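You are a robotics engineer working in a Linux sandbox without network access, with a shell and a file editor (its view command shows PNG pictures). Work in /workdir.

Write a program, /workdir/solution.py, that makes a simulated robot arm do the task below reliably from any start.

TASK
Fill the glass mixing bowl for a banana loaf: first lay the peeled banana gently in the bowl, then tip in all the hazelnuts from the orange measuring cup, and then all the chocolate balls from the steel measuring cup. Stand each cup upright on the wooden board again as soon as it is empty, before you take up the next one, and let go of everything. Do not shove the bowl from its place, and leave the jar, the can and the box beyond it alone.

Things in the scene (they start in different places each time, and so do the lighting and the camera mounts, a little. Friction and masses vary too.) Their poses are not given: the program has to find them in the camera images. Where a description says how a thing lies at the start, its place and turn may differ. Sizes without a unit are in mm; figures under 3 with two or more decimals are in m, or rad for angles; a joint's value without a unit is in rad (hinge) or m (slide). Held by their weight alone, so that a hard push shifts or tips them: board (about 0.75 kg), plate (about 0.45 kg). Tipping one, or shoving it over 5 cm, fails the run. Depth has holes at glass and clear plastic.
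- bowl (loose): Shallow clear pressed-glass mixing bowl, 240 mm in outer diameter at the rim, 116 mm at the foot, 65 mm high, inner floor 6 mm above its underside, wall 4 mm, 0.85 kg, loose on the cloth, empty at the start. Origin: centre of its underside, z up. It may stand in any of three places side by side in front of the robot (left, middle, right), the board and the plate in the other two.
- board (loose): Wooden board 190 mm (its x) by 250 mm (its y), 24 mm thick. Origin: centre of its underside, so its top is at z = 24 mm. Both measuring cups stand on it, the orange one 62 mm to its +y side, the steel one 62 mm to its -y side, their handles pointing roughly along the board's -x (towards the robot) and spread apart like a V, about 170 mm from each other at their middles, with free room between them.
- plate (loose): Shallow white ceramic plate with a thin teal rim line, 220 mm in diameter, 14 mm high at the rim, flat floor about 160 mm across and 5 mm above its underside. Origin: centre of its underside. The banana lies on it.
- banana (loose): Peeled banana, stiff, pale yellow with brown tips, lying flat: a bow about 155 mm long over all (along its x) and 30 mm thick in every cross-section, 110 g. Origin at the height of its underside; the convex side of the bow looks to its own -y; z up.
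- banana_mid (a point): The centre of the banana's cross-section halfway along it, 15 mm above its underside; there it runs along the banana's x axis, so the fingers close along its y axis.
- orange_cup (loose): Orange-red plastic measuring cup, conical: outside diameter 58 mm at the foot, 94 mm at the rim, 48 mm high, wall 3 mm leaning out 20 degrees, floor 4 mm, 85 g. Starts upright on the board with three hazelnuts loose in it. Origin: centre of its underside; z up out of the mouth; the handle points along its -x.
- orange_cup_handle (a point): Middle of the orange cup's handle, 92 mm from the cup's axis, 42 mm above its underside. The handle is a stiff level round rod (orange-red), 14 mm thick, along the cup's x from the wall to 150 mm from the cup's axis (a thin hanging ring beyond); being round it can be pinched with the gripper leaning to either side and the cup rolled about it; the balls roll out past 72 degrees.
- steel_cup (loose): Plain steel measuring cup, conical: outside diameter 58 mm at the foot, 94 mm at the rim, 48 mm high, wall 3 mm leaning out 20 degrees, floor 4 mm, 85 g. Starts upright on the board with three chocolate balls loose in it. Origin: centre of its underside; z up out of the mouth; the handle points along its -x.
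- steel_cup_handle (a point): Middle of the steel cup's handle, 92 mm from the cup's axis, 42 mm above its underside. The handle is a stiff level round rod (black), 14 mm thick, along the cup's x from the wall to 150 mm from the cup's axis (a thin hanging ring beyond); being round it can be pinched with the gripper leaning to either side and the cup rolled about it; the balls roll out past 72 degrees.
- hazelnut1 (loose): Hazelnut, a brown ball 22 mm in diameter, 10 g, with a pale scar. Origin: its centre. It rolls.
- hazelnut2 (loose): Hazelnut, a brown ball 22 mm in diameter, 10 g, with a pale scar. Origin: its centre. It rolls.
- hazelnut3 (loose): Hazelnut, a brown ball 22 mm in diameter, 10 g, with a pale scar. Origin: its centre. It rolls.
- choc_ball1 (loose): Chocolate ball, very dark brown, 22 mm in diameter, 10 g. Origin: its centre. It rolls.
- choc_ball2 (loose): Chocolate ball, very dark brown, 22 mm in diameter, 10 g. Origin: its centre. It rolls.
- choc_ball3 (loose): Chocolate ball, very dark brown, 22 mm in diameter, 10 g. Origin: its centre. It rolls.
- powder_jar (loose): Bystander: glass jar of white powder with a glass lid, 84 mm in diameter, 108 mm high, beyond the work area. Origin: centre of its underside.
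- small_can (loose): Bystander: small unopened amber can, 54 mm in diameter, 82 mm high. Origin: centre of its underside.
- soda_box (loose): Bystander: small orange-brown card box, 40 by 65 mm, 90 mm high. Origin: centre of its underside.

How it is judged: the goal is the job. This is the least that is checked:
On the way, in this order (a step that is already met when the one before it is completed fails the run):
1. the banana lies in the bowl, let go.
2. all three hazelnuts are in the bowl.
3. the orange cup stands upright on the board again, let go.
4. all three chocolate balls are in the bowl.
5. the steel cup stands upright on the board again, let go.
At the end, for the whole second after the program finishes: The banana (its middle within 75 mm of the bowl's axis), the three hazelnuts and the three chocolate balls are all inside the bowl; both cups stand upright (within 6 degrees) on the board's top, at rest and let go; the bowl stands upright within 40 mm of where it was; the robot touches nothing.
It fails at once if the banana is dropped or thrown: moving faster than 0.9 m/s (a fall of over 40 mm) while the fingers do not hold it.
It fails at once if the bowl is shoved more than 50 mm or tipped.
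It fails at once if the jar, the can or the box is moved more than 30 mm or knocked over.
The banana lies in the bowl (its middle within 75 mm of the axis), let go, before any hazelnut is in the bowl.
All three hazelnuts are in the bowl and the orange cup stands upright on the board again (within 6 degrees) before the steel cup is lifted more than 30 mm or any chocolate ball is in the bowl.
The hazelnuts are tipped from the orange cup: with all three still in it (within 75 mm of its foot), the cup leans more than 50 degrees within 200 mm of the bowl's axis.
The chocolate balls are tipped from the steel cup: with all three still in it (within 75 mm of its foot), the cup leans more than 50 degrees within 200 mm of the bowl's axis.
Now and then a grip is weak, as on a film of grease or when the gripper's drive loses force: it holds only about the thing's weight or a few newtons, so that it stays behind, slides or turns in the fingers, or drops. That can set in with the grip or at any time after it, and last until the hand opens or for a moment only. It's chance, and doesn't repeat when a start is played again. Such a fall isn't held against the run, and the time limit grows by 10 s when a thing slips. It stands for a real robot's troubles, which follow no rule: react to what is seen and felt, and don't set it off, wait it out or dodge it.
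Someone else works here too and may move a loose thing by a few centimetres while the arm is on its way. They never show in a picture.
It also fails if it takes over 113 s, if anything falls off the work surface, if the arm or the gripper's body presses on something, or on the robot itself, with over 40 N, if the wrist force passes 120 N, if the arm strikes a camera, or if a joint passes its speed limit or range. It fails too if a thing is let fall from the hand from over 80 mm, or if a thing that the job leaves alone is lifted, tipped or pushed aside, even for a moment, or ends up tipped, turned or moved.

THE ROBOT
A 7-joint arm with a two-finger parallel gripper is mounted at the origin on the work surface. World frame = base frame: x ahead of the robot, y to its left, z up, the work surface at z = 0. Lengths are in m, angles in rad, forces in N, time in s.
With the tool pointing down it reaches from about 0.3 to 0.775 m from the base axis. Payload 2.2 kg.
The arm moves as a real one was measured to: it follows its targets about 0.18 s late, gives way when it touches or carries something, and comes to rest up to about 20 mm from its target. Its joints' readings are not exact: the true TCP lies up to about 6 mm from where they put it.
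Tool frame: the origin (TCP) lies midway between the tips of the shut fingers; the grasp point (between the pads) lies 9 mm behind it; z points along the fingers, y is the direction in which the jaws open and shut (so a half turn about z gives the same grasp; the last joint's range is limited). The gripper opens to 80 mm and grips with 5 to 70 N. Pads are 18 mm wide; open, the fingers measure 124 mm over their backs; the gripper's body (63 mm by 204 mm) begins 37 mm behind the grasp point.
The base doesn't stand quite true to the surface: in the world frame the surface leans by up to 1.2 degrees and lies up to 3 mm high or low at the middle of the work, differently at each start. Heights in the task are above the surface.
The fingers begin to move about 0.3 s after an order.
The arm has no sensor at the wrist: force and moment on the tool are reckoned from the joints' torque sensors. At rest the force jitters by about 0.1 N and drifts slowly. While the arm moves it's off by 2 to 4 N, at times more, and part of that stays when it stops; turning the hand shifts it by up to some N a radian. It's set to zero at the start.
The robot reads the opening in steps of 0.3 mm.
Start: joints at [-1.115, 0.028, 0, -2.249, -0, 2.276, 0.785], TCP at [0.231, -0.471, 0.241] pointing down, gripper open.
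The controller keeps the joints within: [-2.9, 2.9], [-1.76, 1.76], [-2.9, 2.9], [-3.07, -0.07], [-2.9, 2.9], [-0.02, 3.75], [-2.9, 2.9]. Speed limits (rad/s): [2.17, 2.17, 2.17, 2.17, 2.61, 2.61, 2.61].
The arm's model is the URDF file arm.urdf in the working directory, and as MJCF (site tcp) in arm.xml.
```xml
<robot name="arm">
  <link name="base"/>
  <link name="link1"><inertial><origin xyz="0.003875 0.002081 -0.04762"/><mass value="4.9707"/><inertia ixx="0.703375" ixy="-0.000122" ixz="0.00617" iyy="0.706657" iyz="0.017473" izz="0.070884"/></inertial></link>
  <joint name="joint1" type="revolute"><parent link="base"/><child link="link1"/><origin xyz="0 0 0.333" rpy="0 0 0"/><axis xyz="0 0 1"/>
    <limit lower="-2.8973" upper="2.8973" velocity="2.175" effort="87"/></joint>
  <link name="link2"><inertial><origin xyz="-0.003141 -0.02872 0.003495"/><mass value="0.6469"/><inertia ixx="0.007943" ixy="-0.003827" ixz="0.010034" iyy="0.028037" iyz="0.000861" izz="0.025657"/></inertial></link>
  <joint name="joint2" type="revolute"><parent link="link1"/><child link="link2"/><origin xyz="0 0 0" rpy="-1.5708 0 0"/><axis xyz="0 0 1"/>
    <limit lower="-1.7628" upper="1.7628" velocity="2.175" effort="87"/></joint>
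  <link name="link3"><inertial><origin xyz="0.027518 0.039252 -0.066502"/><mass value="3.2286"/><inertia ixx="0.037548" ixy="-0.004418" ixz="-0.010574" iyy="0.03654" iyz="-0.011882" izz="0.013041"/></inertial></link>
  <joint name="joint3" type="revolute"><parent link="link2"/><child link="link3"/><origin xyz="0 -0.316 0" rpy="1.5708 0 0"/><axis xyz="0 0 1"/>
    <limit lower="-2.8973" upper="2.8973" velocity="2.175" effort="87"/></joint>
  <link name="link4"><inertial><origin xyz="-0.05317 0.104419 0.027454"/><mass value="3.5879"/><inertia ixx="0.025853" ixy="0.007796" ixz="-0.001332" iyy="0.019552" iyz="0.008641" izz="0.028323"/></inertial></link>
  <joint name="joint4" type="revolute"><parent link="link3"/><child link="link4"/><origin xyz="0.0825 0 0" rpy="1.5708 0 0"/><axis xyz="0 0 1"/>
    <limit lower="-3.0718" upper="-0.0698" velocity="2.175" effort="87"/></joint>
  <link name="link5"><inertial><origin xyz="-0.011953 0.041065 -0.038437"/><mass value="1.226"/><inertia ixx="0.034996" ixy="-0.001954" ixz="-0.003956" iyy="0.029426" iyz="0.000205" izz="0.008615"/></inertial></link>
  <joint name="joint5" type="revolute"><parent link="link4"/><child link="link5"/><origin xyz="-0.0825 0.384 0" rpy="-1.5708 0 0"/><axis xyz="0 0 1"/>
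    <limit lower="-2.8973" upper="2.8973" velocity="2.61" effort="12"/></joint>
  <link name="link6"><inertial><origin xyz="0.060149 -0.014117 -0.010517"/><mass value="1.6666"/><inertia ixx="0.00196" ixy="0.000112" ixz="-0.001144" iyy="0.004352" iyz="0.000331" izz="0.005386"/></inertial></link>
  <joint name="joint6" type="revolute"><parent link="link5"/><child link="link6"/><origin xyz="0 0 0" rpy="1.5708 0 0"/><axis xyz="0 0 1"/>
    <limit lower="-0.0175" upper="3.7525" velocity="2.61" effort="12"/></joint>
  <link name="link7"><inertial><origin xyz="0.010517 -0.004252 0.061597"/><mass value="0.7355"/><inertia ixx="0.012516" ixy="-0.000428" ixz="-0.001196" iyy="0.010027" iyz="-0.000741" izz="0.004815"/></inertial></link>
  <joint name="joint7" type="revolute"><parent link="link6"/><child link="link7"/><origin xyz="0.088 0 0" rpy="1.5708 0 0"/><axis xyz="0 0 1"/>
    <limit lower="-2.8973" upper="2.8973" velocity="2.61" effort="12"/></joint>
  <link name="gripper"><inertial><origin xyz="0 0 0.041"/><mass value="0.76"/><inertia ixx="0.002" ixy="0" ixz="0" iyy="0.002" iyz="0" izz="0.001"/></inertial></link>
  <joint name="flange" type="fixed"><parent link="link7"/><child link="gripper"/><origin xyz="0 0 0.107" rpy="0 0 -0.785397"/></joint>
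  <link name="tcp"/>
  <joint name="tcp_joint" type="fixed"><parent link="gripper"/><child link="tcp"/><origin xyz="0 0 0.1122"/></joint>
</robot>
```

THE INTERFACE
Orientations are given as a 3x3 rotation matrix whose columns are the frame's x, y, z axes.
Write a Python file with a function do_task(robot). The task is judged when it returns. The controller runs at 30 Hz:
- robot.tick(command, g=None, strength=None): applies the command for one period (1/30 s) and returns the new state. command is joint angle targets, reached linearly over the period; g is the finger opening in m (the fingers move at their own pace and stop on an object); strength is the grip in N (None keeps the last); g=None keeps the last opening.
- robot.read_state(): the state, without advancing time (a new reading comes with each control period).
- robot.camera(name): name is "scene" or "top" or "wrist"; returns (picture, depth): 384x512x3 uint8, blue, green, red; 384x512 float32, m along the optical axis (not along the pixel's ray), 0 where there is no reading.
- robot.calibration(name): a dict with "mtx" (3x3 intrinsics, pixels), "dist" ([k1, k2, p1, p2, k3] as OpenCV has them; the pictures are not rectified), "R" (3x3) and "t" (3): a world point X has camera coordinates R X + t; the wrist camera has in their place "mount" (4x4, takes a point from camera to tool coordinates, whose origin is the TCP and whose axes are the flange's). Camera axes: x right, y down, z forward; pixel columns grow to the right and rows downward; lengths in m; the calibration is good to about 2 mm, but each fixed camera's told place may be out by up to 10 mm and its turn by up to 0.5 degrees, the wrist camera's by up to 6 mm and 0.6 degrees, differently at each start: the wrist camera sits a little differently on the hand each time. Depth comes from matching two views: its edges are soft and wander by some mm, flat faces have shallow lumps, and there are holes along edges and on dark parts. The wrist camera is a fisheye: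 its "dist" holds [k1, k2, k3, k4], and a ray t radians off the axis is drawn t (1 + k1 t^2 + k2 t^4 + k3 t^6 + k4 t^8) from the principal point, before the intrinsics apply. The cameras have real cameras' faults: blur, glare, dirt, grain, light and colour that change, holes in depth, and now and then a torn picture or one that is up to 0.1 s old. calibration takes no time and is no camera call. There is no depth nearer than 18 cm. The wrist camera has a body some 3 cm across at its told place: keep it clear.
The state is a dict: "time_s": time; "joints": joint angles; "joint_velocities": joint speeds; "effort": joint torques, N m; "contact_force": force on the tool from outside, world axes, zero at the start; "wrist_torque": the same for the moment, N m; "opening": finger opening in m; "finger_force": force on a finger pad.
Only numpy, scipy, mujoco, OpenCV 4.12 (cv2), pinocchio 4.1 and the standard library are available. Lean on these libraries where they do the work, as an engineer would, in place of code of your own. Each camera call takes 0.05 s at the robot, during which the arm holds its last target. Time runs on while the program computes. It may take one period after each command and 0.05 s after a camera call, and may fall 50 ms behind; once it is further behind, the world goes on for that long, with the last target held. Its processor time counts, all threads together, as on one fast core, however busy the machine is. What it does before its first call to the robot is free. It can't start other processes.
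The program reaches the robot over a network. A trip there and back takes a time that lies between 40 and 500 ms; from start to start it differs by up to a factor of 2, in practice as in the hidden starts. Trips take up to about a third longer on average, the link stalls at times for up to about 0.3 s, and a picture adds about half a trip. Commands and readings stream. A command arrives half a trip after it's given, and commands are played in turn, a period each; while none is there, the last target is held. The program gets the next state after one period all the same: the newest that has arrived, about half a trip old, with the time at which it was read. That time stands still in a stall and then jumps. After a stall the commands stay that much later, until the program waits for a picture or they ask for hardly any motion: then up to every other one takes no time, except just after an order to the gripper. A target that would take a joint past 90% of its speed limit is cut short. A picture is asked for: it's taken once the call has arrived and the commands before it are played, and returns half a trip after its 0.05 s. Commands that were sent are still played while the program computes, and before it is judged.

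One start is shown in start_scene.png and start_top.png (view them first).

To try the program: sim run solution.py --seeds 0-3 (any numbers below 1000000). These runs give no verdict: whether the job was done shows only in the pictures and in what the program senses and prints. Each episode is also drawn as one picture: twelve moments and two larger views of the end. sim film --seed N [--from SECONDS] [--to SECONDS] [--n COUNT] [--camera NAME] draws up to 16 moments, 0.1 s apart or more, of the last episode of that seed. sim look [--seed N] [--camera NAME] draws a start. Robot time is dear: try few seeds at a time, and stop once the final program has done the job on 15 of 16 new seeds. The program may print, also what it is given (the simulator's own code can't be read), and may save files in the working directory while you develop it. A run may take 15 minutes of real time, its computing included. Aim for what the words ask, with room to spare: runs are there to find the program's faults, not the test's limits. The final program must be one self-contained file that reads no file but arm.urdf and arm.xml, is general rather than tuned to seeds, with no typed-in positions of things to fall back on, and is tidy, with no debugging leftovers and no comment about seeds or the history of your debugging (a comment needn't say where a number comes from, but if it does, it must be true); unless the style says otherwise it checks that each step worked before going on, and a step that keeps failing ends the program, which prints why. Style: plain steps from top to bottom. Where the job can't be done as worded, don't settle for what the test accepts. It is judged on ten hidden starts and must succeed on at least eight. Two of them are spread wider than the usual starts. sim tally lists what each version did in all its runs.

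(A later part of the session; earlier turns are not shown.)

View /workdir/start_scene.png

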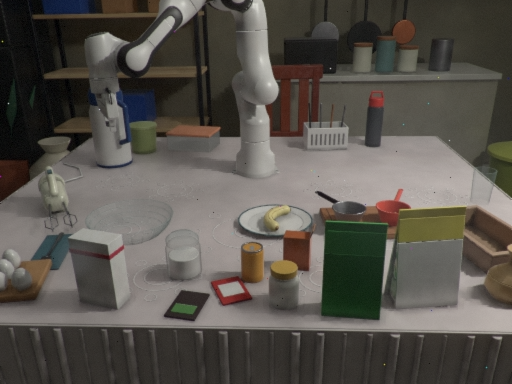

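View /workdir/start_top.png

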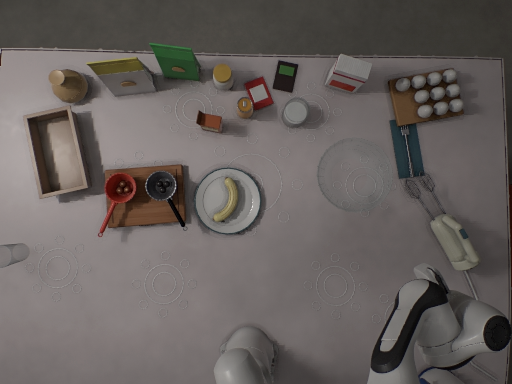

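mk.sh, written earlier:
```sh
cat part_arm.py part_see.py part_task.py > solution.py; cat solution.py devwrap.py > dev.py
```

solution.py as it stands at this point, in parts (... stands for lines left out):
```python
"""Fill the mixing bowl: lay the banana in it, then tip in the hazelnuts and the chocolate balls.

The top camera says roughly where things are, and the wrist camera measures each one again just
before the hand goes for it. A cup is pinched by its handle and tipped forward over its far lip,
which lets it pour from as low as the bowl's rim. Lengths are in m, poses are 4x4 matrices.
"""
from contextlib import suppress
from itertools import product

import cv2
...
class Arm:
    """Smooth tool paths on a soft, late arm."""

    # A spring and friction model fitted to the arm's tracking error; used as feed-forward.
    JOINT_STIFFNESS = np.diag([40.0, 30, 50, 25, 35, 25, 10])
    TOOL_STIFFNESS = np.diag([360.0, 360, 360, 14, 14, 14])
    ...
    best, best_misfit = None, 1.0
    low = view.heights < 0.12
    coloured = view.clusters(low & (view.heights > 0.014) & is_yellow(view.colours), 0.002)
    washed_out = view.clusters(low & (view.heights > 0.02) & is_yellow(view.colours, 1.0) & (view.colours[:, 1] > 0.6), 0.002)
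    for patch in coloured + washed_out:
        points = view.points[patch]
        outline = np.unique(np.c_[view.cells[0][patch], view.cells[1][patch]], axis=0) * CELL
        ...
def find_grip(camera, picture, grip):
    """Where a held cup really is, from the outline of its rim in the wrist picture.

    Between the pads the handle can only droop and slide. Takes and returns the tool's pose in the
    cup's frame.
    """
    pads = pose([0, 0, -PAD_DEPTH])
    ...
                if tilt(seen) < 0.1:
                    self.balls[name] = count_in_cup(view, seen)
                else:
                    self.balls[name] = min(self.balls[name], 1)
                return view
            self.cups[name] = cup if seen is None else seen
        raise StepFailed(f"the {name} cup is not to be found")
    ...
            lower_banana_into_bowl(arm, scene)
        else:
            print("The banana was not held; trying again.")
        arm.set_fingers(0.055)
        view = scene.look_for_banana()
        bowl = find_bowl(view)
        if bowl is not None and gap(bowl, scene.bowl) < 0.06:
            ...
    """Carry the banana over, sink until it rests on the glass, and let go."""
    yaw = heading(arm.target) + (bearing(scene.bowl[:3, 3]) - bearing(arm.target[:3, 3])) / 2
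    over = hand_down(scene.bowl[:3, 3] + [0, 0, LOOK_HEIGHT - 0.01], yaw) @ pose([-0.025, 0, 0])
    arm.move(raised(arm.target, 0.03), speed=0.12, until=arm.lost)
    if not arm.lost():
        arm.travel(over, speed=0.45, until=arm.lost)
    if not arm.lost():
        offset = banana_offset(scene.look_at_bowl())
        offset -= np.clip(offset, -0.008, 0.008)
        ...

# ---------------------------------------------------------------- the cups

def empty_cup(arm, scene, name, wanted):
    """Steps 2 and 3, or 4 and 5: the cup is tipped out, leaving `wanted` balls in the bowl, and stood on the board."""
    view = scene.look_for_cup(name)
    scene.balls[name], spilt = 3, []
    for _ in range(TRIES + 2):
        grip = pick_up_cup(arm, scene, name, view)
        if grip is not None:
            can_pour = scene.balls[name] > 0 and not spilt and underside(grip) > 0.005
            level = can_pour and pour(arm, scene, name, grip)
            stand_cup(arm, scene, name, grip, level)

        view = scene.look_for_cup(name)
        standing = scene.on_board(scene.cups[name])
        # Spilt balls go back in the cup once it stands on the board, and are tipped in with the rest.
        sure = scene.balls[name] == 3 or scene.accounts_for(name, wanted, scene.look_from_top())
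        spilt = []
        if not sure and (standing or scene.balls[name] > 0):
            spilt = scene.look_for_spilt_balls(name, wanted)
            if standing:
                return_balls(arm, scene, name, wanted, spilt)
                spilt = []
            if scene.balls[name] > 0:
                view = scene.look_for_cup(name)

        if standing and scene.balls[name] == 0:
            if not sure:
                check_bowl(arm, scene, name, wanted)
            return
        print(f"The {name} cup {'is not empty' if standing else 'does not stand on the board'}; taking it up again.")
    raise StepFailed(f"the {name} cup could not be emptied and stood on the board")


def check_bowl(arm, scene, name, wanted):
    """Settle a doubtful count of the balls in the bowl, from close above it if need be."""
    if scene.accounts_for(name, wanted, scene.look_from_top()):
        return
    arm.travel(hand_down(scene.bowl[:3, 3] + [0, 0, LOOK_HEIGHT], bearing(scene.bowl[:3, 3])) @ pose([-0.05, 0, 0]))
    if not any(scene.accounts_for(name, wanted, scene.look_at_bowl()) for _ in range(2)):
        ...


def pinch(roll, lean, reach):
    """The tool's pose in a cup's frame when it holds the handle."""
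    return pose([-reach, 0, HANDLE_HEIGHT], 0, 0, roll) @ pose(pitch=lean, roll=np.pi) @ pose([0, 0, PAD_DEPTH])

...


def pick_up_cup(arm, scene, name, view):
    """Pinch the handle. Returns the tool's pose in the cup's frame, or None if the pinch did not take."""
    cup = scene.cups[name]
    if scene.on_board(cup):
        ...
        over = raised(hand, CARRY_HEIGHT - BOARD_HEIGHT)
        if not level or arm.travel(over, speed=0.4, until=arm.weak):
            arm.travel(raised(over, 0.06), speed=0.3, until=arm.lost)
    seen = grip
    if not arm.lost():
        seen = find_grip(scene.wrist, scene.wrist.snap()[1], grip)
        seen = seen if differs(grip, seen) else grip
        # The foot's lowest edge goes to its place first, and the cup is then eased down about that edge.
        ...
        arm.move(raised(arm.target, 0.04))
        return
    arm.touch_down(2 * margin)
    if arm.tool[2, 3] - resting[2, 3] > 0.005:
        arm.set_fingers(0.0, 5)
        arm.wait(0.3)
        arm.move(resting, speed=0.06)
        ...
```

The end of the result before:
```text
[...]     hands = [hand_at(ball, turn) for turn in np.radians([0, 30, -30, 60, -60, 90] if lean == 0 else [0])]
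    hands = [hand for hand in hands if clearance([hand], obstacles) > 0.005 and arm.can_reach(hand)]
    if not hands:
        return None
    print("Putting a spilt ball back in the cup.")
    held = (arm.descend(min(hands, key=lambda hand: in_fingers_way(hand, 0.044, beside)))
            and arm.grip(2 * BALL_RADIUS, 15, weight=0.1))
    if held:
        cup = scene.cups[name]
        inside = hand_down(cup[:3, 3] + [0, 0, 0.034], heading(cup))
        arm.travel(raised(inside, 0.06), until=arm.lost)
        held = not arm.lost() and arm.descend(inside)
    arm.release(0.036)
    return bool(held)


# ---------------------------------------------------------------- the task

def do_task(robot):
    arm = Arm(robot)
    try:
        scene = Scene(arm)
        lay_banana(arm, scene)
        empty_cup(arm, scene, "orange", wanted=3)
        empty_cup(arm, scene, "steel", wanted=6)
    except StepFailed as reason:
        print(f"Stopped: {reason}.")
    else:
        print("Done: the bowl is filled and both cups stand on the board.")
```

View /workdir/pics/part_1_15.png

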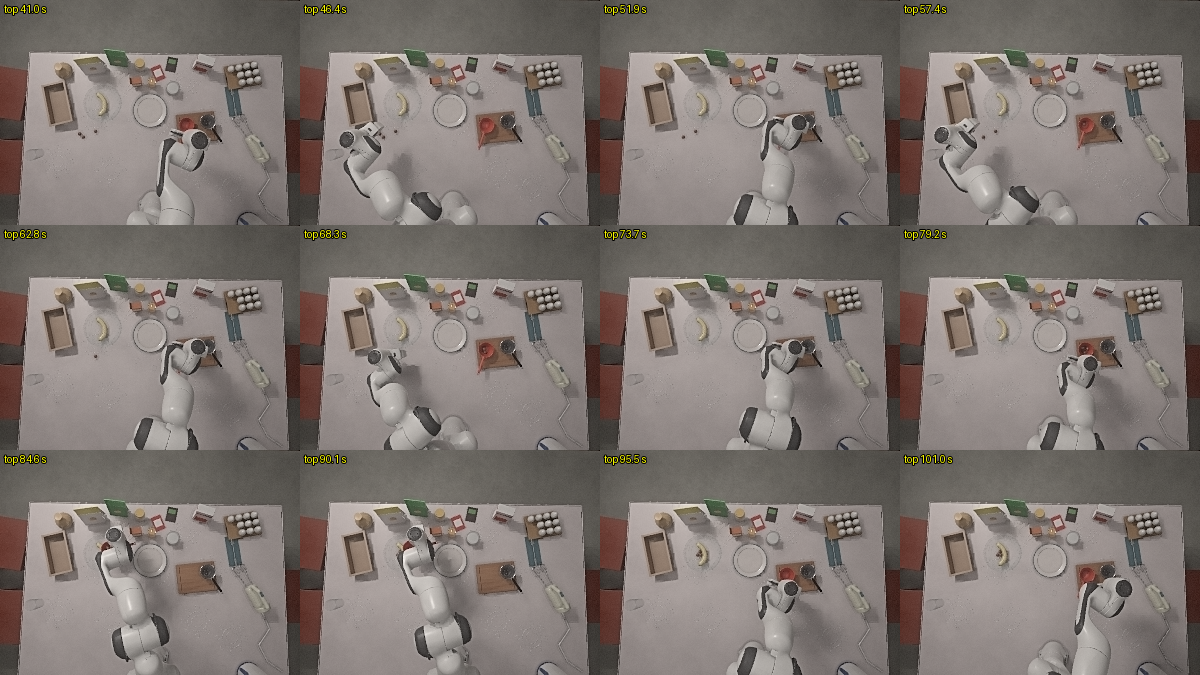

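```bash
cd /workdir; python3 - <<'E'
def rep(s,a,b):
    assert a in s,a
    return s.replace(a,b)
def cut(s,a,b,new):
    i=s.index(a);j=s.index(b,i);return s[:i]+new+s[j:]
s=open('solution.py').read()
s=cut(s,'"""Fill the','from contextlib','''"""Fill the mixing bowl: lay the banana in it, then tip in the hazelnuts and the chocolate balls.

The steps are in do_task, at the end of the file. The top camera says roughly where things are, and
the wrist camera measures each one again just before the hand goes for it. A cup is pinched by its
handle and tipped forward over its far lip, so that it pours from about the height of the bowl's rim.
Lengths are in m and poses are 4x4 matrices; a "grip" is the tool's pose in the held cup's frame.
"""
''')
s=rep(s,"# A spring and friction model fitted to the arm's tracking error; used as feed-forward.","# A rough model of the arm as springs with joint friction, used to lead the targets.")
s=cut(s,"    arm.move(raised(arm.target, 0.03), speed=0.12, until=arm.lost)\n","    if not arm.lost():\n        offset",'''    picked = arm.target
    if arm.move(raised(picked, 0.03), speed=0.12, until=arm.weak) or arm.travel(over, speed=0.45, until=arm.weak):
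        if not arm.lost() and gap(arm.target, picked) < 0.03:
            print("The grip on the banana is weak; putting it down again.")
            arm.descend(picked)
            arm.release(0.055)
            return
        if not arm.lost():
            arm.travel(over, speed=0.3, until=arm.lost)
''')
s=cut(s,"def empty_cup","def check_bowl",'''def empty_cup(arm, scene, name, wanted):
    """Steps 2 and 3, or 4 and 5: tip the cup out, so that the bowl has `wanted` balls, and stand it on the board."""
    view = scene.look_for_cup(name)
    scene.balls[name], spilt = 3, []
    for _ in range(TRIES + 2):
        # Take it up, pour, and put it back. While balls lie spilt it is only put back.
        grip = pick_up_cup(arm, scene, name, view)
        if grip is not None:
            can_pour = scene.balls[name] > 0 and not spilt and underside(grip) > 0.005
            poured = can_pour and pour(arm, scene, name, grip)
            stand_cup(arm, scene, name, grip, level=poured)

        # See how it stands, and whether every ball is in the cup or in the bowl.
        view = scene.look_for_cup(name)
        standing = scene.on_board(scene.cups[name])
        none_missing = scene.balls[name] == 3 or scene.accounts_for(name, wanted, scene.look_from_top())

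        # Spilt balls go back in the cup once it stands on the board, to be tipped in from there.
        spilt = []
        if not none_missing and (standing or scene.balls[name] > 0):
            spilt = scene.look_for_spilt_balls(name, wanted)
            if standing:
                return_balls(arm, scene, name, wanted, spilt)
                spilt = []
            if scene.balls[name] > 0:
                view = scene.look_for_cup(name)

        if standing and scene.balls[name] == 0:
            if not none_missing:
                check_bowl(arm, scene, name, wanted)
            return
        print(f"The {name} cup {'is not empty' if standing else 'does not stand on the board'}; taking it up again.")
    raise StepFailed(f"the {name} cup could not be emptied and stood on the board")


''')
s=rep(s,"                else:\n                    self.balls[name] = min(","                else:  # a cup on its side hides its balls: all that is known is whether it was emptied\n                    self.balls[name] = min(")
s=rep(s,'''        arm.set_fingers(0.055)
        view = scene.look_for_banana()''','''        arm.set_fingers(0.055)  # narrow enough to leave the bowl
        view = scene.look_for_banana()''')
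s=rep(s,"    seen = grip\n    if not arm.lost():\n        seen = find_grip","    if not arm.lost():\n        seen = find_grip")
s=rep(s,'''    if arm.tool[2, 3] - resting[2, 3] > 0.005:
''','''    if arm.tool[2, 3] - resting[2, 3] > 0.005:  # a light pinch lets the handle turn between the pads
''')
s=rep(s,"    washed_out = view.clusters(low & (view.heights > 0.02) & is_yellow(view.colours, 1.0) & (view.colours[:, 1] > 0.6), 0.002)\n","    pale = is_yellow(view.colours, 1.0) & (view.colours[:, 1] > 0.6)\n    washed_out = view.clusters(low & (view.heights > 0.02) & pale, 0.002)\n")
s=rep(s,'''    """Pinch the handle. Returns the tool's pose in the cup's frame, or None if the pinch did not take."""''','''    """Pinch the handle. Returns the grip, or None if the pinch did not take."""''')
s=rep(s,'''    """The tool's pose in a cup's frame when it holds the handle."""''','''    """The grip that holds the handle at a reach from the cup's axis, rolled about it and leaning along it."""''')
s=rep(s,'''    Between the pads the handle can only droop and slide. Takes and returns the tool's pose in the
    cup's frame.''','''    Starting from the expected grip, tries how far the handle may have drooped and slid between the
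    pads, and returns the grip that fits best.''')
import re
s=re.sub(r"\n{4,}","\n\n\n",s)
open('solution.py','w').write(s)
open('mk.sh','w').write("cat solution.py devwrap.py > dev.py\n")
E
mkdir -p old; mv part_*.py old/; sh mk.sh; awk 'length>120{print NR": "length}' solution.py; wc -l solution.py; sed -n '1,/^class Scene/p' solution.py
```

```text
425: 121
1268 solution.py
"""Fill the mixing bowl: lay the banana in it, then tip in the hazelnuts and the chocolate balls.

The steps are in do_task, at the end of the file. The top camera says roughly where things are, and
the wrist camera measures each one again just before the hand goes for it. A cup is pinched by its
handle and tipped forward over its far lip, so that it pours from about the height of the bowl's rim.
Lengths are in m and poses are 4x4 matrices; a "grip" is the tool's pose in the held cup's frame.
"""
from contextlib import suppress
from itertools import product

import cv2
import mujoco
import numpy as np
from scipy.optimize import least_squares
from scipy.spatial.transform import Rotation

cv2.setNumThreads(1)

RATE = 30
TRIES = 4

BOWL_RADIUS, BOWL_HEIGHT = 0.120, 0.065
BOARD_SIZE, BOARD_HEIGHT = np.array([0.190, 0.250]), 0.024
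BANANA_LENGTH, BANANA_THICKNESS = 0.155, 0.030
BALL_RADIUS = 0.011
JAR_HEIGHT = 0.108
FOOT_RADIUS, RIM_RADIUS, CUP_HEIGHT = 0.029, 0.047, 0.048
HANDLE_HEIGHT, HANDLE_REACH, HANDLE_RADIUS = 0.042, 0.150, 0.007
PAD_DEPTH = 0.009                   # from the fingertips back to the middle of the pads

PINCH_REACH = 0.078                 # where the handle is pinched, from the cup's axis
POUR_ANGLE = np.radians(86)
POUR_HEIGHT = 0.072                 # of the lip, while the balls roll out
CARRY_HEIGHT = 0.095                # of a cup's foot, clear of the other cup and of the bowl
LOOK_HEIGHT = 0.195                 # of the TCP, for the wrist camera to get depth

OTHER = {"orange": "steel", "steel": "orange"}


class StepFailed(Exception):
    """A step cannot be completed; the message says why."""


# ---------------------------------------------------------------- poses

def pose(position=(0, 0, 0), yaw=0.0, pitch=0.0, roll=0.0):
    T = np.eye(4)
    T[:3, :3] = Rotation.from_euler("ZYX", [yaw, pitch, roll]).as_matrix()
    T[:3, 3] = position
    return T


def hand_down(position, yaw):
    """The tool pointing down, with its camera side towards yaw."""
    return pose(position, yaw, 0, np.pi)


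def at_height(T, z):
    T = T.copy()
    T[2, 3] = z
    return T


def raised(T, dz):
    return at_height(T, T[2, 3] + dz)


def backed(T, distance):
    """A tool pose drawn back along the fingers."""
    return T @ pose([0, 0, -distance])


def transform(T, points):
    return np.asarray(points) @ T[:3, :3].T + T[:3, 3]


def heading(T):
    return np.arctan2(T[1, 0], T[0, 0])


def tilt(T):
    return np.arccos(np.clip(T[2, 2], -1, 1))


def bearing(point):
    return np.arctan2(point[1], point[0])


def unit(angle):
    return np.array([np.cos(angle), np.sin(angle)])


def wrap(angle):
    return (angle + np.pi) % (2 * np.pi) - np.pi


def difference(A, B):
    """The shift and rotation vector, in world axes, that take pose A to pose B."""
    return np.r_[B[:3, 3] - A[:3, 3], Rotation.from_matrix(B[:3, :3] @ A[:3, :3].T).as_rotvec()]


def displaced(T, step):
    out = np.eye(4)
    out[:3, :3] = Rotation.from_rotvec(step[3:]).as_matrix() @ T[:3, :3]
    out[:3, 3] = T[:3, 3] + step[:3]
    return out


def line(A, B):
    """Closely spaced poses on the straight way from A to B."""
    step = difference(A, B)
    count = 1 + int(max(np.linalg.norm(step[:3]) / 0.03, np.linalg.norm(step[3:]) / 0.15))
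    return [displaced(A, step * (i + 1) / count) for i in range(count)]


def route(*corners):
    return [T for A, B in zip(corners, corners[1:]) for T in line(A, B)]


def levelled(T):
    return pose(T[:3, 3], heading(T))


def circle(radius, z, count):
    return np.c_[radius * unit(np.linspace(0, 2 * np.pi, count, endpoint=False)).T, np.full(count, z)]


def gap(A, B):
    """The horizontal distance between two poses."""
    return np.linalg.norm(A[:2, 3] - B[:2, 3])


# ---------------------------------------------------------------- the arm

class Arm:
    """Smooth tool paths on a soft, late arm."""

    # A rough model of the arm as springs with joint friction, used to lead the targets.
    JOINT_STIFFNESS = np.diag([40.0, 30, 50, 25, 35, 25, 10])
    TOOL_STIFFNESS = np.diag([360.0, 360, 360, 14, 14, 14])
    FRICTION = np.array([0.5, 0.8, 0.45, 0.8, 0.78, 0.52, 0.43])
    UNCOMPENSATED_WEIGHT = 2.6

    LOW = np.array([-2.75, -1.62, -2.75, -2.95, -2.75, 0.12, -2.75])
    HIGH = np.array([2.75, 1.62, 2.75, -0.25, 2.75, 3.6, 2.75])
    JOINT_SPEED = np.array([1.3, 1.3, 1.3, 1.3, 1.6, 1.6, 1.7])

    def __init__(self, robot):
        self.robot = robot
        self.model = mujoco.MjModel.from_xml_path("arm.xml")
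        self.data = mujoco.MjData(self.model)
        self.state = robot.read_state()
        self.q = np.array(self.state["joints"])
        self.sliding = np.zeros(7)
        self.load = self.width = self.strength = 0.0

    def kinematics(self, q):
        self.data.qpos[:] = q
        mujoco.mj_kinematics(self.model, self.data)
        mujoco.mj_comPos(self.model, self.data)
        T, J = np.eye(4), np.zeros((6, 7))
        T[:3, :3], T[:3, 3] = self.data.site_xmat[0].reshape(3, 3), self.data.site_xpos[0]
        mujoco.mj_jacSite(self.model, self.data, J[:3], J[3:], 0)
        return T, J

    def solve(self, T, q):
        """Joint angles near q that put the tool at T, with the elbow kept up; None if there are none."""
        q = q.copy()
        for i in range(25):
            now, J = self.kinematics(q)
            error = difference(now, T)
            if i and np.abs(error).max() < 2e-4:
                return q
            inverse = J.T @ np.linalg.inv(J @ J.T + 2e-4 * np.eye(6))
            step = inverse @ error
            if i == 0:
                step -= (np.eye(7) - inverse @ J)[:, 2] * q[2] * min(1.0, 4 * np.abs(step).max())
            q = np.clip(q + step * min(1.0, 0.4 / (np.abs(step).max() + 1e-9)), self.LOW, self.HIGH)
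        return None

    def plan(self, poses, start=None):
        """Joint angles along the poses, from start or the present target; None if out of reach."""
        path = [self.q if start is None else start]
        for T in poses:
            path.append(self.solve(T, path[-1]))
            if path[-1] is None:
                return None
        return np.array(path)

    @property
    def target(self):
        return self.kinematics(self.q)[0]

    @property
    def tool(self):
        return self.kinematics(self.state["joints"])[0]

    def tick(self, q, opening=None, strength=None):
        self.sliding = np.clip(self.sliding + np.clip((q - self.q) / 0.001, -0.5, 0.5), -1, 1)
        self.q = q
        J = self.kinematics(q)[1]
        torque = self.FRICTION * self.sliding + J[2] * (self.UNCOMPENSATED_WEIGHT + self.load)
        lead = np.linalg.solve(self.JOINT_STIFFNESS + J.T @ self.TOOL_STIFFNESS @ J, torque)
        self.state = self.robot.tick(q + lead, opening, strength)

    def wait(self, seconds):
        for _ in range(round(seconds * RATE)):
            self.tick(self.q)

    def follow(self, poses, speed=0.4, turn=1.6, until=None):
        """Run through the poses at up to speed (m/s) and turn (rad/s). True if until() cut it short."""
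        path = self.plan(poses)
        if path is None:
            raise StepFailed(f"the arm cannot reach {np.round(poses[-1][:3, 3], 3)}")
        steps = np.array([difference(A, B) for A, B in zip([self.target] + poses, poses)])
        times = np.max([np.linalg.norm(steps[:, :3], axis=1) / speed,
                        np.linalg.norm(steps[:, 3:], axis=1) / turn,
                        np.max(np.abs(np.diff(path, axis=0)) / self.JOINT_SPEED, axis=1)], axis=0)
        times = np.r_[0, np.cumsum(times + 1e-4)]
        ramp = np.hanning(round(RATE * np.clip(times[-1] + 0.15, 0.25, 0.35 + np.max(speed))) + 2)
        clock = np.arange(-len(ramp) + 2, times[-1] * RATE + len(ramp)) / RATE
        joints = [np.convolve(np.interp(clock, times, column), ramp / ramp.sum(), "valid") for column in path.T]
        for q in np.transpose(joints):
            self.tick(q)
            if until and until():
                return True
        return False

    def move(self, *corners, speed=0.45, until=None):
        return self.follow(route(self.target, *corners), speed, until=until)

    def travel(self, T, speed=0.55, until=None):
        """Go to T, rising first if the hand is low, and turning the way round that joint 7 allows."""
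        start = at_height(self.target, max(self.target[2, 3], min(T[2, 3], 0.18)))
        middle = (start[:3, 3] + T[:3, 3]) / 2
        detour = hand_down([*(0.5 * unit(bearing(middle))), middle[2]], bearing(middle) + np.pi / 4)
        direct = self.plan(route(self.target, start, T)) is not None
        return self.move(*([start, T] if direct else [start, detour, T]), speed=speed, until=until)

    def can_reach(self, T):
        front = hand_down([*(0.5 * unit(bearing(T[:3, 3]))), 0.2], bearing(T[:3, 3]) + np.pi / 4)
        start = self.solve(front, np.array([bearing(T[:3, 3]), 0.1, 0, -2.2, 0, 2.3, 0]))
        return self.plan(route(front, backed(T, 0.1), T), start) is not None

    def descend(self, T, until=lambda: False):
        """Come down on T along the fingers, slowly at the last. False if something is in the way."""
        free = self.state["contact_force"][2]
        blocked = lambda: self.state["contact_force"][2] - free > 8 or until()
        over = backed(T, np.clip(self.target[2, 3] - T[2, 3], 0.02, 0.07))
        path = route(self.target, over, backed(T, 0.015))
        if self.follow(path + [T], np.array([0.22] * len(path) + [0.05]), until=blocked):
            return False
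        self.settle()
        return not blocked()

    def settle(self):
        """Wait until the readings show the arm at rest near its target."""
        self.wait(0.25)
        for _ in range(RATE):
            off = np.linalg.norm(self.tool[:3, 3] - self.target[:3, 3])
            if np.abs(self.state["joint_velocities"]).max() < 0.025 and off < 0.012:
                return
            self.tick(self.q)

    def touch_down(self, depth):
        """Sink by up to depth until something pushes back, then stop pressing on it."""
        free = self.state["contact_force"][2]
        self.move(raised(self.target, -depth), speed=0.03, until=lambda: self.state["contact_force"][2] - free > 3.5)
        self.settle()
        pressed = self.tool[2, 3] - self.target[2, 3]
        if pressed > 0.003:
            self.move(raised(self.target, pressed - 0.001), speed=0.1)

    def set_fingers(self, opening, strength=None):
        self.tick(self.q, opening, strength)

    def grip(self, width, strength, weight):
        """Shut the fingers on a thing of that width. True if they have it firmly."""
        self.width, self.strength = width, strength
        self.set_fingers(0.0, strength)
        touching = 0
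        for _ in range(2 * RATE):
            self.tick(self.q)
            touching += self.state["opening"] < width + 0.003 or self.state["finger_force"] > 0.8 * strength
            if touching > 8:
                break
        self.load = weight
        return not self.weak()

    def lost(self):
        return self.state["opening"] < 0.2 * self.width

    def weak(self):
        return (abs(self.state["opening"] - self.width) > 0.001 + 0.2 * self.width
                or self.state["finger_force"] < 0.5 * self.strength)

    def release(self, opening):
        self.set_fingers(opening, 20)
        self.load = 0.0
        for _ in range(3 * RATE):
            self.tick(self.q)
            if self.state["opening"] > opening - 0.006:
                return
        raise StepFailed("the fingers do not open")


HAND_BOXES = np.array([  # centre and half size in the tool frame: gripper body, wrist, camera
    [[0, 0, -0.081], [0.032, 0.102, 0.035]],
    [[0, 0, -0.215], [0.060, 0.060, 0.100]],
    [[0.065, -0.023, -0.100], [0.025, 0.025, 0.025]]])


def clearance(poses, points):
    """How near the hand (but for its fingers) comes to the points; a few stray ones don't count."""
    nearest = np.inf
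    for T in poses:
        local = transform(np.linalg.inv(T), points)
        outside = np.abs(local[:, None] - HAND_BOXES[:, 0]) - HAND_BOXES[:, 1]
        distances = np.linalg.norm(np.maximum(outside, 0), axis=2).min(axis=1)
        nearest = min(nearest, np.partition(np.r_[distances, 1, 1, 1], 2)[2])
    return nearest


def underside(T):
    """The z of the lowest corner of the gripper's body."""
    centre, half = HAND_BOXES[0]
    return transform(T, centre)[2] - np.abs(T[2, :3]) @ half


def in_fingers_way(T, opening, points):
    """How many of the points lie where the fingers go as they shut."""
    local = transform(np.linalg.inv(T), points) - [0, 0, -0.022]
    return np.sum(np.all(np.abs(local) < [0.012, opening / 2 + 0.014, 0.024], axis=1))


# ---------------------------------------------------------------- seeing

BASE_RADIUS = 0.18                  # nothing nearer the base than this is looked at
CELL = 0.003
GRID_X, GRID_Y = np.arange(0.08, 0.86, CELL), np.arange(-0.66, 0.66, CELL)
GRID = np.stack(np.meshgrid(GRID_X, GRID_Y, indexing="ij"), axis=-1)


class Camera:
    def __init__(self, arm, name):
        self.arm, self.name = arm, name
        told = arm.robot.calibration(name)
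        self.mtx, self.dist = np.array(told["mtx"]), np.array(told["dist"])
        pixels = np.stack(np.meshgrid(np.arange(512.0), np.arange(384.0)), axis=-1).reshape(-1, 1, 2)
        if name == "wrist":
            self.mount = np.array(told["mount"])
            flat = cv2.fisheye.undistortPoints(pixels, self.mtx, self.dist)
            # Neither the edge of the fisheye nor the rows that show the hand are of use.
            self.usable = (np.linalg.norm(pixels - self.mtx[:2, 2], axis=-1) < 1.15 * self.mtx[0, 0])
            self.usable = (self.usable & (pixels[..., 1] < 240)).reshape(384, 512)
        else:
            self.mount = np.linalg.inv(np.r_[np.c_[told["R"], told["t"]], [[0, 0, 0, 1]]])
            flat = cv2.undistortPoints(pixels, self.mtx, self.dist)
            self.usable = np.ones((384, 512), bool)
        self.rays = np.dstack([flat.reshape(384, 512, 2), np.ones((384, 512))]).astype(np.float32)

    def project(self, points):
        """Pixels of points given in camera coordinates."""
        r = np.hypot(points[..., 0], points[..., 1]) + 1e-9
        if self.name == "wrist":
            t, k = np.arctan2(r, points[..., 2]), self.dist
        else:
            t, k = np.minimum(r / points[..., 2], 0.95), self.dist[:2]
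        drawn = t * np.polyval(np.r_[k[::-1], 1], t * t)
        return points[..., :2] * (drawn / r)[..., None] * np.diag(self.mtx)[:2] + self.mtx[:2, 2]

    def snap(self):
        """The camera's pose, its picture and its depth. The wrist camera waits for the arm to stop."""
        arm = self.arm
        if self.name != "wrist":
            return self.mount, *arm.robot.camera(self.name)
        arm.wait(0.45)
        for _ in range(3):
            picture, depth = arm.robot.camera(self.name)
            arm.state = arm.robot.read_state()
< truncated lines 383-470 >
...BOWL_RADIUS + 0.012
    kernel = ring(BOWL_RADIUS - 0.012, BOWL_RADIUS, outer) - ring(BOWL_RADIUS, outer, outer)
    centre, score = peak(cv2.filter2D(evidence, -1, kernel / 2, borderType=cv2.BORDER_CONSTANT))
    return pose([*centre, view.surface(centre)]) if score > 0.25 else None


def is_yellow(colours, palest=0.84):
    blue, green, red = colours.T
    return (blue < palest * green) & (green > 0.85 * red) & (green < 1.15 * red)


def is_orange(colours):
    blue, green, red = colours.T
    return (green < 0.72 * red) & (blue < 0.72 * red)


def find_banana(view):
    """The pose of the middle of the banana, x along it."""
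    best, best_misfit = None, 1.0
    low = view.heights < 0.12
    coloured = view.clusters(low & (view.heights > 0.014) & is_yellow(view.colours), 0.002)
    pale = is_yellow(view.colours, 1.0) & (view.colours[:, 1] > 0.6)
    washed_out = view.clusters(low & (view.heights > 0.02) & pale, 0.002)
    for patch in coloured + washed_out:
        points = view.points[patch]
        outline = np.unique(np.c_[view.cells[0][patch], view.cells[1][patch]], axis=0) * CELL
        along = np.linalg.eigh(np.cov(outline.T))[1][:, 1]
        s = points[:, :2] @ along
        ends = np.percentile(s, [0.5, 99.5])
        waist = points[np.abs(s - ends.mean()) < 0.012]
        if len(waist) < 10:
            continue
        top = np.percentile(waist[:, 2], 85)
        width = np.ptp(np.percentile(waist[:, :2] @ [-along[1], along[0]], [2, 98]))
        misfit = max(abs(np.ptp(ends) - 0.145) / 0.04, abs(width - 0.028) / 0.016,
                     (view.heights[patch].max() - 0.035) / 0.08)
        if misfit < best_misfit:
            ridge = waist[waist[:, 2] > top - 0.007, :2].mean(axis=0)
            best, best_misfit = pose([*ridge, top - BANANA_THICKNESS / 2], bearing(along)), misfit
    return best


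def banana_offset(view):
    """How far along the tool's x the middle of a held banana is, from where its end shows."""
    camera = view.camera
    colours = (cv2.blur(view.picture, (3, 3)) + np.float32(2)) / view.cloth
    yellow = is_yellow(colours.reshape(-1, 3), 0.78).reshape(view.depth.shape) & camera.usable & (view.depth == 0)
    count, labels, stats, _ = cv2.connectedComponentsWithStats(yellow.astype(np.uint8))
    if count < 2:
        return 0.0
    rays = camera.rays[labels == 1 + np.argmax(stats[1:, cv2.CC_STAT_AREA])] @ camera.mount[:3, :3].T
    along = camera.mount[0, 3] + rays[:, 0] / rays[:, 2] * (-PAD_DEPTH - camera.mount[2, 3])
    return np.clip(along.max() - BANANA_LENGTH / 2, -0.035, 0.035)


def cup_distances(points):
    """How far points in a cup's frame lie from its shell and from its handle."""
    x, y, z = np.moveaxis(points, -1, 0)
    r = np.hypot(x, y)
    foot, wall = np.array([FOOT_RADIUS - 0.001, 0.002]), np.array([RIM_RADIUS - FOOT_RADIUS, CUP_HEIGHT - 0.003])
    u = np.clip(((r - foot[0]) * wall[0] + (z - foot[1]) * wall[1]) / (wall @ wall), 0, 1)
    shell = np.minimum(np.hypot(r - foot[0] - u * wall[0], z - foot[1] - u * wall[1]),
                       np.hypot(np.maximum(r - foot[0], 0), z - foot[1]))
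    rod = np.sqrt((x - np.clip(x, -HANDLE_REACH, -RIM_RADIUS)) ** 2 + y ** 2 + (z - HANDLE_HEIGHT) ** 2)
    return shell - 0.0015, rod - HANDLE_RADIUS


def fit_cup(points, guess):
    """Refine a cup's pose against points on it."""
    points = points[::max(1, len(points) // 400)]

    def misfit(step):
        return np.minimum(*cup_distances(transform(np.linalg.inv(displaced(guess, step)), points)))

    fit = least_squares(misfit, np.zeros(6), loss="cauchy", f_scale=0.002, x_scale=[1, 1, 1, 15, 15, 15], max_nfev=15)
    return displaced(guess, fit.x)


def find_cups(view):
    """The cups that stand upright on the board or the cloth, as {"orange" or "steel": pose}."""
    found = []
    angles = np.radians(np.arange(0, 360, 2))
    spokes = unit(angles).T[:, None] * np.arange(0.057, 0.135, CELL)[:, None]
    beside = 0.017 * unit(angles + np.pi / 2).T[:, None]
    kernel = ring(0.038, 0.048, 0.066) - ring(0.056, 0.066, 0.066) - ring(0, 0.028, 0.066)
    for floor in (BOARD_HEIGHT, 0.0):
        level = view.heights - floor
        rims = view.chart((level > 0.034) & (level < 0.058)).astype(np.float32)
        soft = cv2.blur(rims, (3, 3))
        scores = cv2.filter2D(rims, -1, kernel, borderType=cv2.BORDER_CONSTANT)
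        for _ in range(3):
            centre, score = peak(scores)
            if score < 0.2 or len(found) == 2:
                break
            scores[np.linalg.norm(GRID - centre, axis=-1) < 0.07] = 0
            left, middle, right = (sample(soft, centre + spokes + side * beside) for side in (-1, 0, 1))
            cover = (middle - left - right).mean(axis=1)
            if cover.max() < 0.35 or any(np.linalg.norm(cup[:2, 3] - centre) < 0.06 for _, cup in found):
                continue
            cup = pose([*centre, view.surface(centre) + floor], angles[np.argmax(cover)] + np.pi)
            near = np.flatnonzero((level > 0.012) & (np.linalg.norm(view.points[:, :2] - centre, axis=1) < 0.16))
            local = transform(np.linalg.inv(cup), view.points[near])
            near = near[(np.minimum(*cup_distances(local)) < 0.01) & (np.hypot(*local[:, :2].T) > 0.028)]
            greyness = np.median(view.colours[near, 1] / view.colours[near, 2])
            found.append((greyness, fit_cup(view.points[near], cup)))
    greyest = max([0.87] + [greyness for greyness, _ in found])
    return {"orange" if greyness < min(greyest - 0.12, 0.88) else "steel": cup for greyness, cup in found[::-1]}


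def find_fallen_cup(view, name, other):
    """The pose of a cup that may lie any way up, searched for away from the other cup."""
    chosen = (view.heights > 0.012) & (view.heights < 0.17) & ~is_yellow(view.colours)
    chosen &= is_orange(view.colours) == (name == "orange")
    chosen &= np.minimum(*cup_distances(transform(np.linalg.inv(other), view.points))) > 0.008
    high = chosen & (view.heights > BOARD_HEIGHT + 0.008)
    density = cv2.filter2D(view.chart(high).astype(np.float32), -1, ring(0, 0.048, 0.05))
    turns = Rotation.random(2500, random_state=0).as_matrix()
    best, best_score = None, 0.0
    for _ in range(3):
        centre, share = peak(density)
        if share < 0.15:
            break
        density[np.linalg.norm(GRID - centre, axis=-1) < 0.08] = 0
        distance = np.linalg.norm(view.points[:, :2] - centre, axis=1)
        body = view.points[high & (distance < 0.055)]
        points = view.points[(distance < 0.17) & chosen & (np.abs(view.heights - BOARD_HEIGHT) > 0.005)]
        middle = np.r_[centre, np.percentile(body[:, 2], 97) - 0.035]
        few = points[::max(1, len(points) // 120)]
        shell, rod = np.abs(cup_distances((few - middle) @ turns + [0, 0, 0.028]))
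        rough = (np.exp(-shell / 0.008) + 2 * np.exp(-rod / 0.012)).sum(axis=1)
        for turn in turns[np.argsort(-rough)[:6]]:
            cup = np.r_[np.c_[turn, middle - 0.028 * turn[:, 2]], [[0, 0, 0, 1]]]
            cup = fit_cup(points, fit_cup(points, cup))
            local = transform(np.linalg.inv(cup), points)
            on_shell, on_rod = np.abs(cup_distances(local)) < 0.003
            handle_seen = np.unique(np.rint(local[on_rod & ~on_shell, 0] / 0.005)).size * 0.005
            shell_seen = np.unique(np.rint(local[on_shell] / 0.008), axis=0).shape[0]
            explained = on_shell[np.linalg.norm(local - [0, 0, 0.028], axis=1) < 0.06].sum() / max(1, len(body))
            if handle_seen > 0.04 and explained > 0.5 and handle_seen * shell_seen > best_score:
                best, best_score = cup, handle_seen * shell_seen
    return best


def find_grip(camera, picture, grip):
    """Where a held cup really is, from the outline of its rim in the wrist picture.

    Starting from the expected grip, tries how far the handle may have drooped and slid between the
    pads, and returns the grip that fits best.
    """
    pads = pose([0, 0, -PAD_DEPTH])
    droops = np.radians(np.arange(-12, 66, 2.0))
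    slides, sideways = np.meshgrid(np.arange(-0.024, 0.07, 0.002), np.arange(-0.008, 0.009, 0.002))
    shifts = np.c_[slides.ravel(), sideways.ravel(), np.zeros(slides.size)]
    rims = np.array([circle(RIM_RADIUS + side, CUP_HEIGHT, 36) for side in (-0.0015, 0.0015)])
    points = (rims[:, None] + shifts[:, None]).astype(np.float32)
    shades = np.log(cv2.GaussianBlur(picture, (0, 0), 1.5).astype(np.float32) + 6)
    best, best_score = grip, 0.0
    for droop in droops:
        turned = grip @ pads @ pose(pitch=droop) @ np.linalg.inv(pads)
        pixels = camera.project(transform(np.linalg.inv(turned @ camera.mount).astype(np.float32), points))
        inner, outer = (cv2.remap(shades, side.astype(np.float32), None, cv2.INTER_LINEAR,
                                  borderMode=cv2.BORDER_REPLICATE) for side in pixels)
        scores = np.minimum(np.linalg.norm(inner - outer, axis=2), 0.6).mean(axis=1)
        if scores.max() > best_score:
            best, best_score = pose(-shifts[np.argmax(scores)]) @ turned, scores.max()
    return best


def count_in_cup(view, cup):
    """How many balls an upright cup holds, from the share of its floor that they cover."""
    local = transform(np.linalg.inv(cup), view.points)
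    heights = local[np.hypot(local[:, 0], local[:, 1]) < FOOT_RADIUS, 2]
    if len(heights) == 0:
        return 3
    return min(3, int(np.mean(heights > 0.015) * (FOOT_RADIUS / BALL_RADIUS) ** 2 + 0.6))


def ball_tops(view, chosen):
    """The centres of the ball-sized spots that the chosen points cover."""
    scores = cv2.filter2D(view.chart(chosen).astype(np.float32), -1, ring(0, 0.0075, 0.009))
    tops = []
    while len(tops) < 9:
        centre, score = peak(scores)
        if score < 0.5:
            break
        tops.append(centre)
        scores[np.linalg.norm(GRID - centre, axis=-1) < 1.5 * BALL_RADIUS] = 0
    return tops


def count_in_bowl(view, bowl):
    """How many balls show in the bowl, as bumps darker than the banana."""
    bumps = (np.linalg.norm(view.points[:, :2] - bowl[:2, 3], axis=1) < 0.095) & (np.abs(view.heights - 0.034) < 0.017)
    if not bumps.any():
        return 0
    dark = view.colours[:, 1] < 0.76 * np.percentile(view.colours[bumps, 1], 70)
    return len(ball_tops(view, bumps & dark & ~is_yellow(view.colours)))


def find_spilt_balls(view, first_view, bowl, board, cups):
    """Roughly where balls lie loose: low bumps in a top view that were not there at first."""
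    def widened(mask, by):
        return cv2.dilate(np.uint8(mask), np.uint8(ring(0, by, by) > 0)) > 0

    beyond_board = (np.abs(transform(np.linalg.inv(board), np.dstack([GRID, 0 * GRID[..., 0]]))[..., :2])
                    - BOARD_SIZE / 2).max(axis=-1)
    was_banana = widened(first_view.chart(is_yellow(first_view.colours) & (first_view.heights > 0.02)), 0.009)
    was_there = widened(first_view.chart(first_view.heights > 0.012), 0.008) & ~was_banana
    was_bare = widened(first_view.chart(first_view.heights < 0.04), 0.004) & ~was_there
    on_cloth = view.chart(np.abs(view.heights - 0.022) < 0.009) & was_bare & (beyond_board > 0.008)
    on_board = view.chart(np.abs(view.heights - BOARD_HEIGHT - 0.02) < 0.009) & (beyond_board < 0)
    spots = ((on_cloth & view.chart(view.colours[:, 1] < 0.8)) | on_board) > 0
    spots &= ~widened(view.chart(view.heights > 0.06), 0.009)
    spots &= np.linalg.norm(GRID - bowl[:2, 3], axis=-1) > 0.1
    for cup in cups:
        for point, radius in (([0, 0, 0], RIM_RADIUS), ([-HANDLE_REACH, 0, HANDLE_HEIGHT], 0.022)):
            spots &= np.linalg.norm(GRID - transform(cup, point)[:2], axis=-1) > radius
    spots = cv2.morphologyEx(np.uint8(spots), cv2.MORPH_OPEN, np.ones((3, 3), np.uint8))
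    _, _, stats, centres = cv2.connectedComponentsWithStats(spots)
    balls = stats[1:, cv2.CC_STAT_AREA] * CELL ** 2 / (np.pi * BALL_RADIUS ** 2)
    return [GRID[0, 0] + CELL * centre[::-1] for centre in centres[1:][(balls > 0.3) & (balls < 3.5)]]


def find_ball(view, near, floor):
    """The centre of a ball that lies near a spot, on a floor that high above the work surface."""
    level = view.heights - floor
    chosen = (level > 0.013) & (level < 0.032) & (view.colours[:, 1] < 0.7)
    chosen &= np.linalg.norm(view.points[:, :2] - near, axis=1) < 0.06
    scores = (cv2.filter2D(view.chart(chosen).astype(np.float32), -1, ring(0, 0.009, 0.01))
              - cv2.filter2D(view.chart(level > 0.013).astype(np.float32), -1, ring(0.014, 0.022, 0.023)))
    centre, score = peak(scores * (np.linalg.norm(GRID - near, axis=-1) < 0.04))
    if score < 0.3:
        return None
    cap = view.points[chosen & (np.linalg.norm(view.points[:, :2] - centre, axis=1) < 0.012)]
    top = np.percentile(cap[:, 2], 90)
    crown = cap[cap[:, 2] > top - 0.004, :2].mean(axis=0)
    return np.r_[crown, max(top - BALL_RADIUS, view.surface(centre) + floor + BALL_RADIUS)]


def find_board(view):
    """The pose of the middle of the board's top."""
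    top = view.chart(np.abs(view.heights - BOARD_HEIGHT) < 0.006).astype(np.float32)
    evidence = top - view.chart(view.heights < 0.012)
    size = np.rint(BOARD_SIZE[::-1] / CELL).astype(int)
    rough = peak(cv2.blur(top, size, borderType=cv2.BORDER_CONSTANT))[0]
    window = np.mgrid[-70:71, -70:71, 0:1].reshape(3, 141, 141).transpose(1, 2, 0) * CELL
    best, best_score = None, 0.25
    for yaw in np.radians(np.arange(-44, 45, 2)):
        spots = transform(pose([*rough, 0], yaw), window)[..., :2]
        scores = cv2.blur(sample(evidence, spots), size, borderType=cv2.BORDER_CONSTANT)
        i = np.unravel_index(np.argmax(scores), scores.shape)
        if scores[i] > best_score:
            best, best_score = pose([*spots[i], view.surface(spots[i]) + BOARD_HEIGHT], yaw), scores[i]
    return best


def find_clutter(view, bowl, board):
    """Points on the things that stand around the work, from a top view with the arm out of the way."""
    rays = view.camera.rays @ view.place[:3, :3].T
    points = view.place[:3, 3] + rays * view.depth[..., None]
    heights = np.where(view.depth > 0, points[..., 2] - view.surface(points), 0)
    off_arm = cv2.dilate(np.uint8(heights > view.camera.arm.tool[2, 3]), np.ones((13, 13))) == 0
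    # Glass gives no depth: a big hole is taken to stand as high as the jar.
    glass = cv2.morphologyEx(np.uint8(view.depth == 0), cv2.MORPH_OPEN, np.ones((9, 9))) > 0
    points[glass] = view.place[:3, 3] + rays[glass] * (JAR_HEIGHT - view.place[2, 3]) / rays[glass, 2:]
    is_bowl = glass & (np.linalg.norm(points[..., :2] - bowl[:2, 3], axis=-1) < BOWL_RADIUS + 0.025)
    local = transform(np.linalg.inv(board), points)
    is_cup = (np.abs(local[..., 0] + 0.04) < 0.135) & (np.abs(local[..., 1]) < 0.2) & (heights < 0.085) & ~glass
    return points[((heights > 0.05) | glass) & off_arm & ~is_bowl & ~is_cup & (points[..., 0] > BASE_RADIUS)][::2]


# ---------------------------------------------------------------- the scene

class Scene:
```

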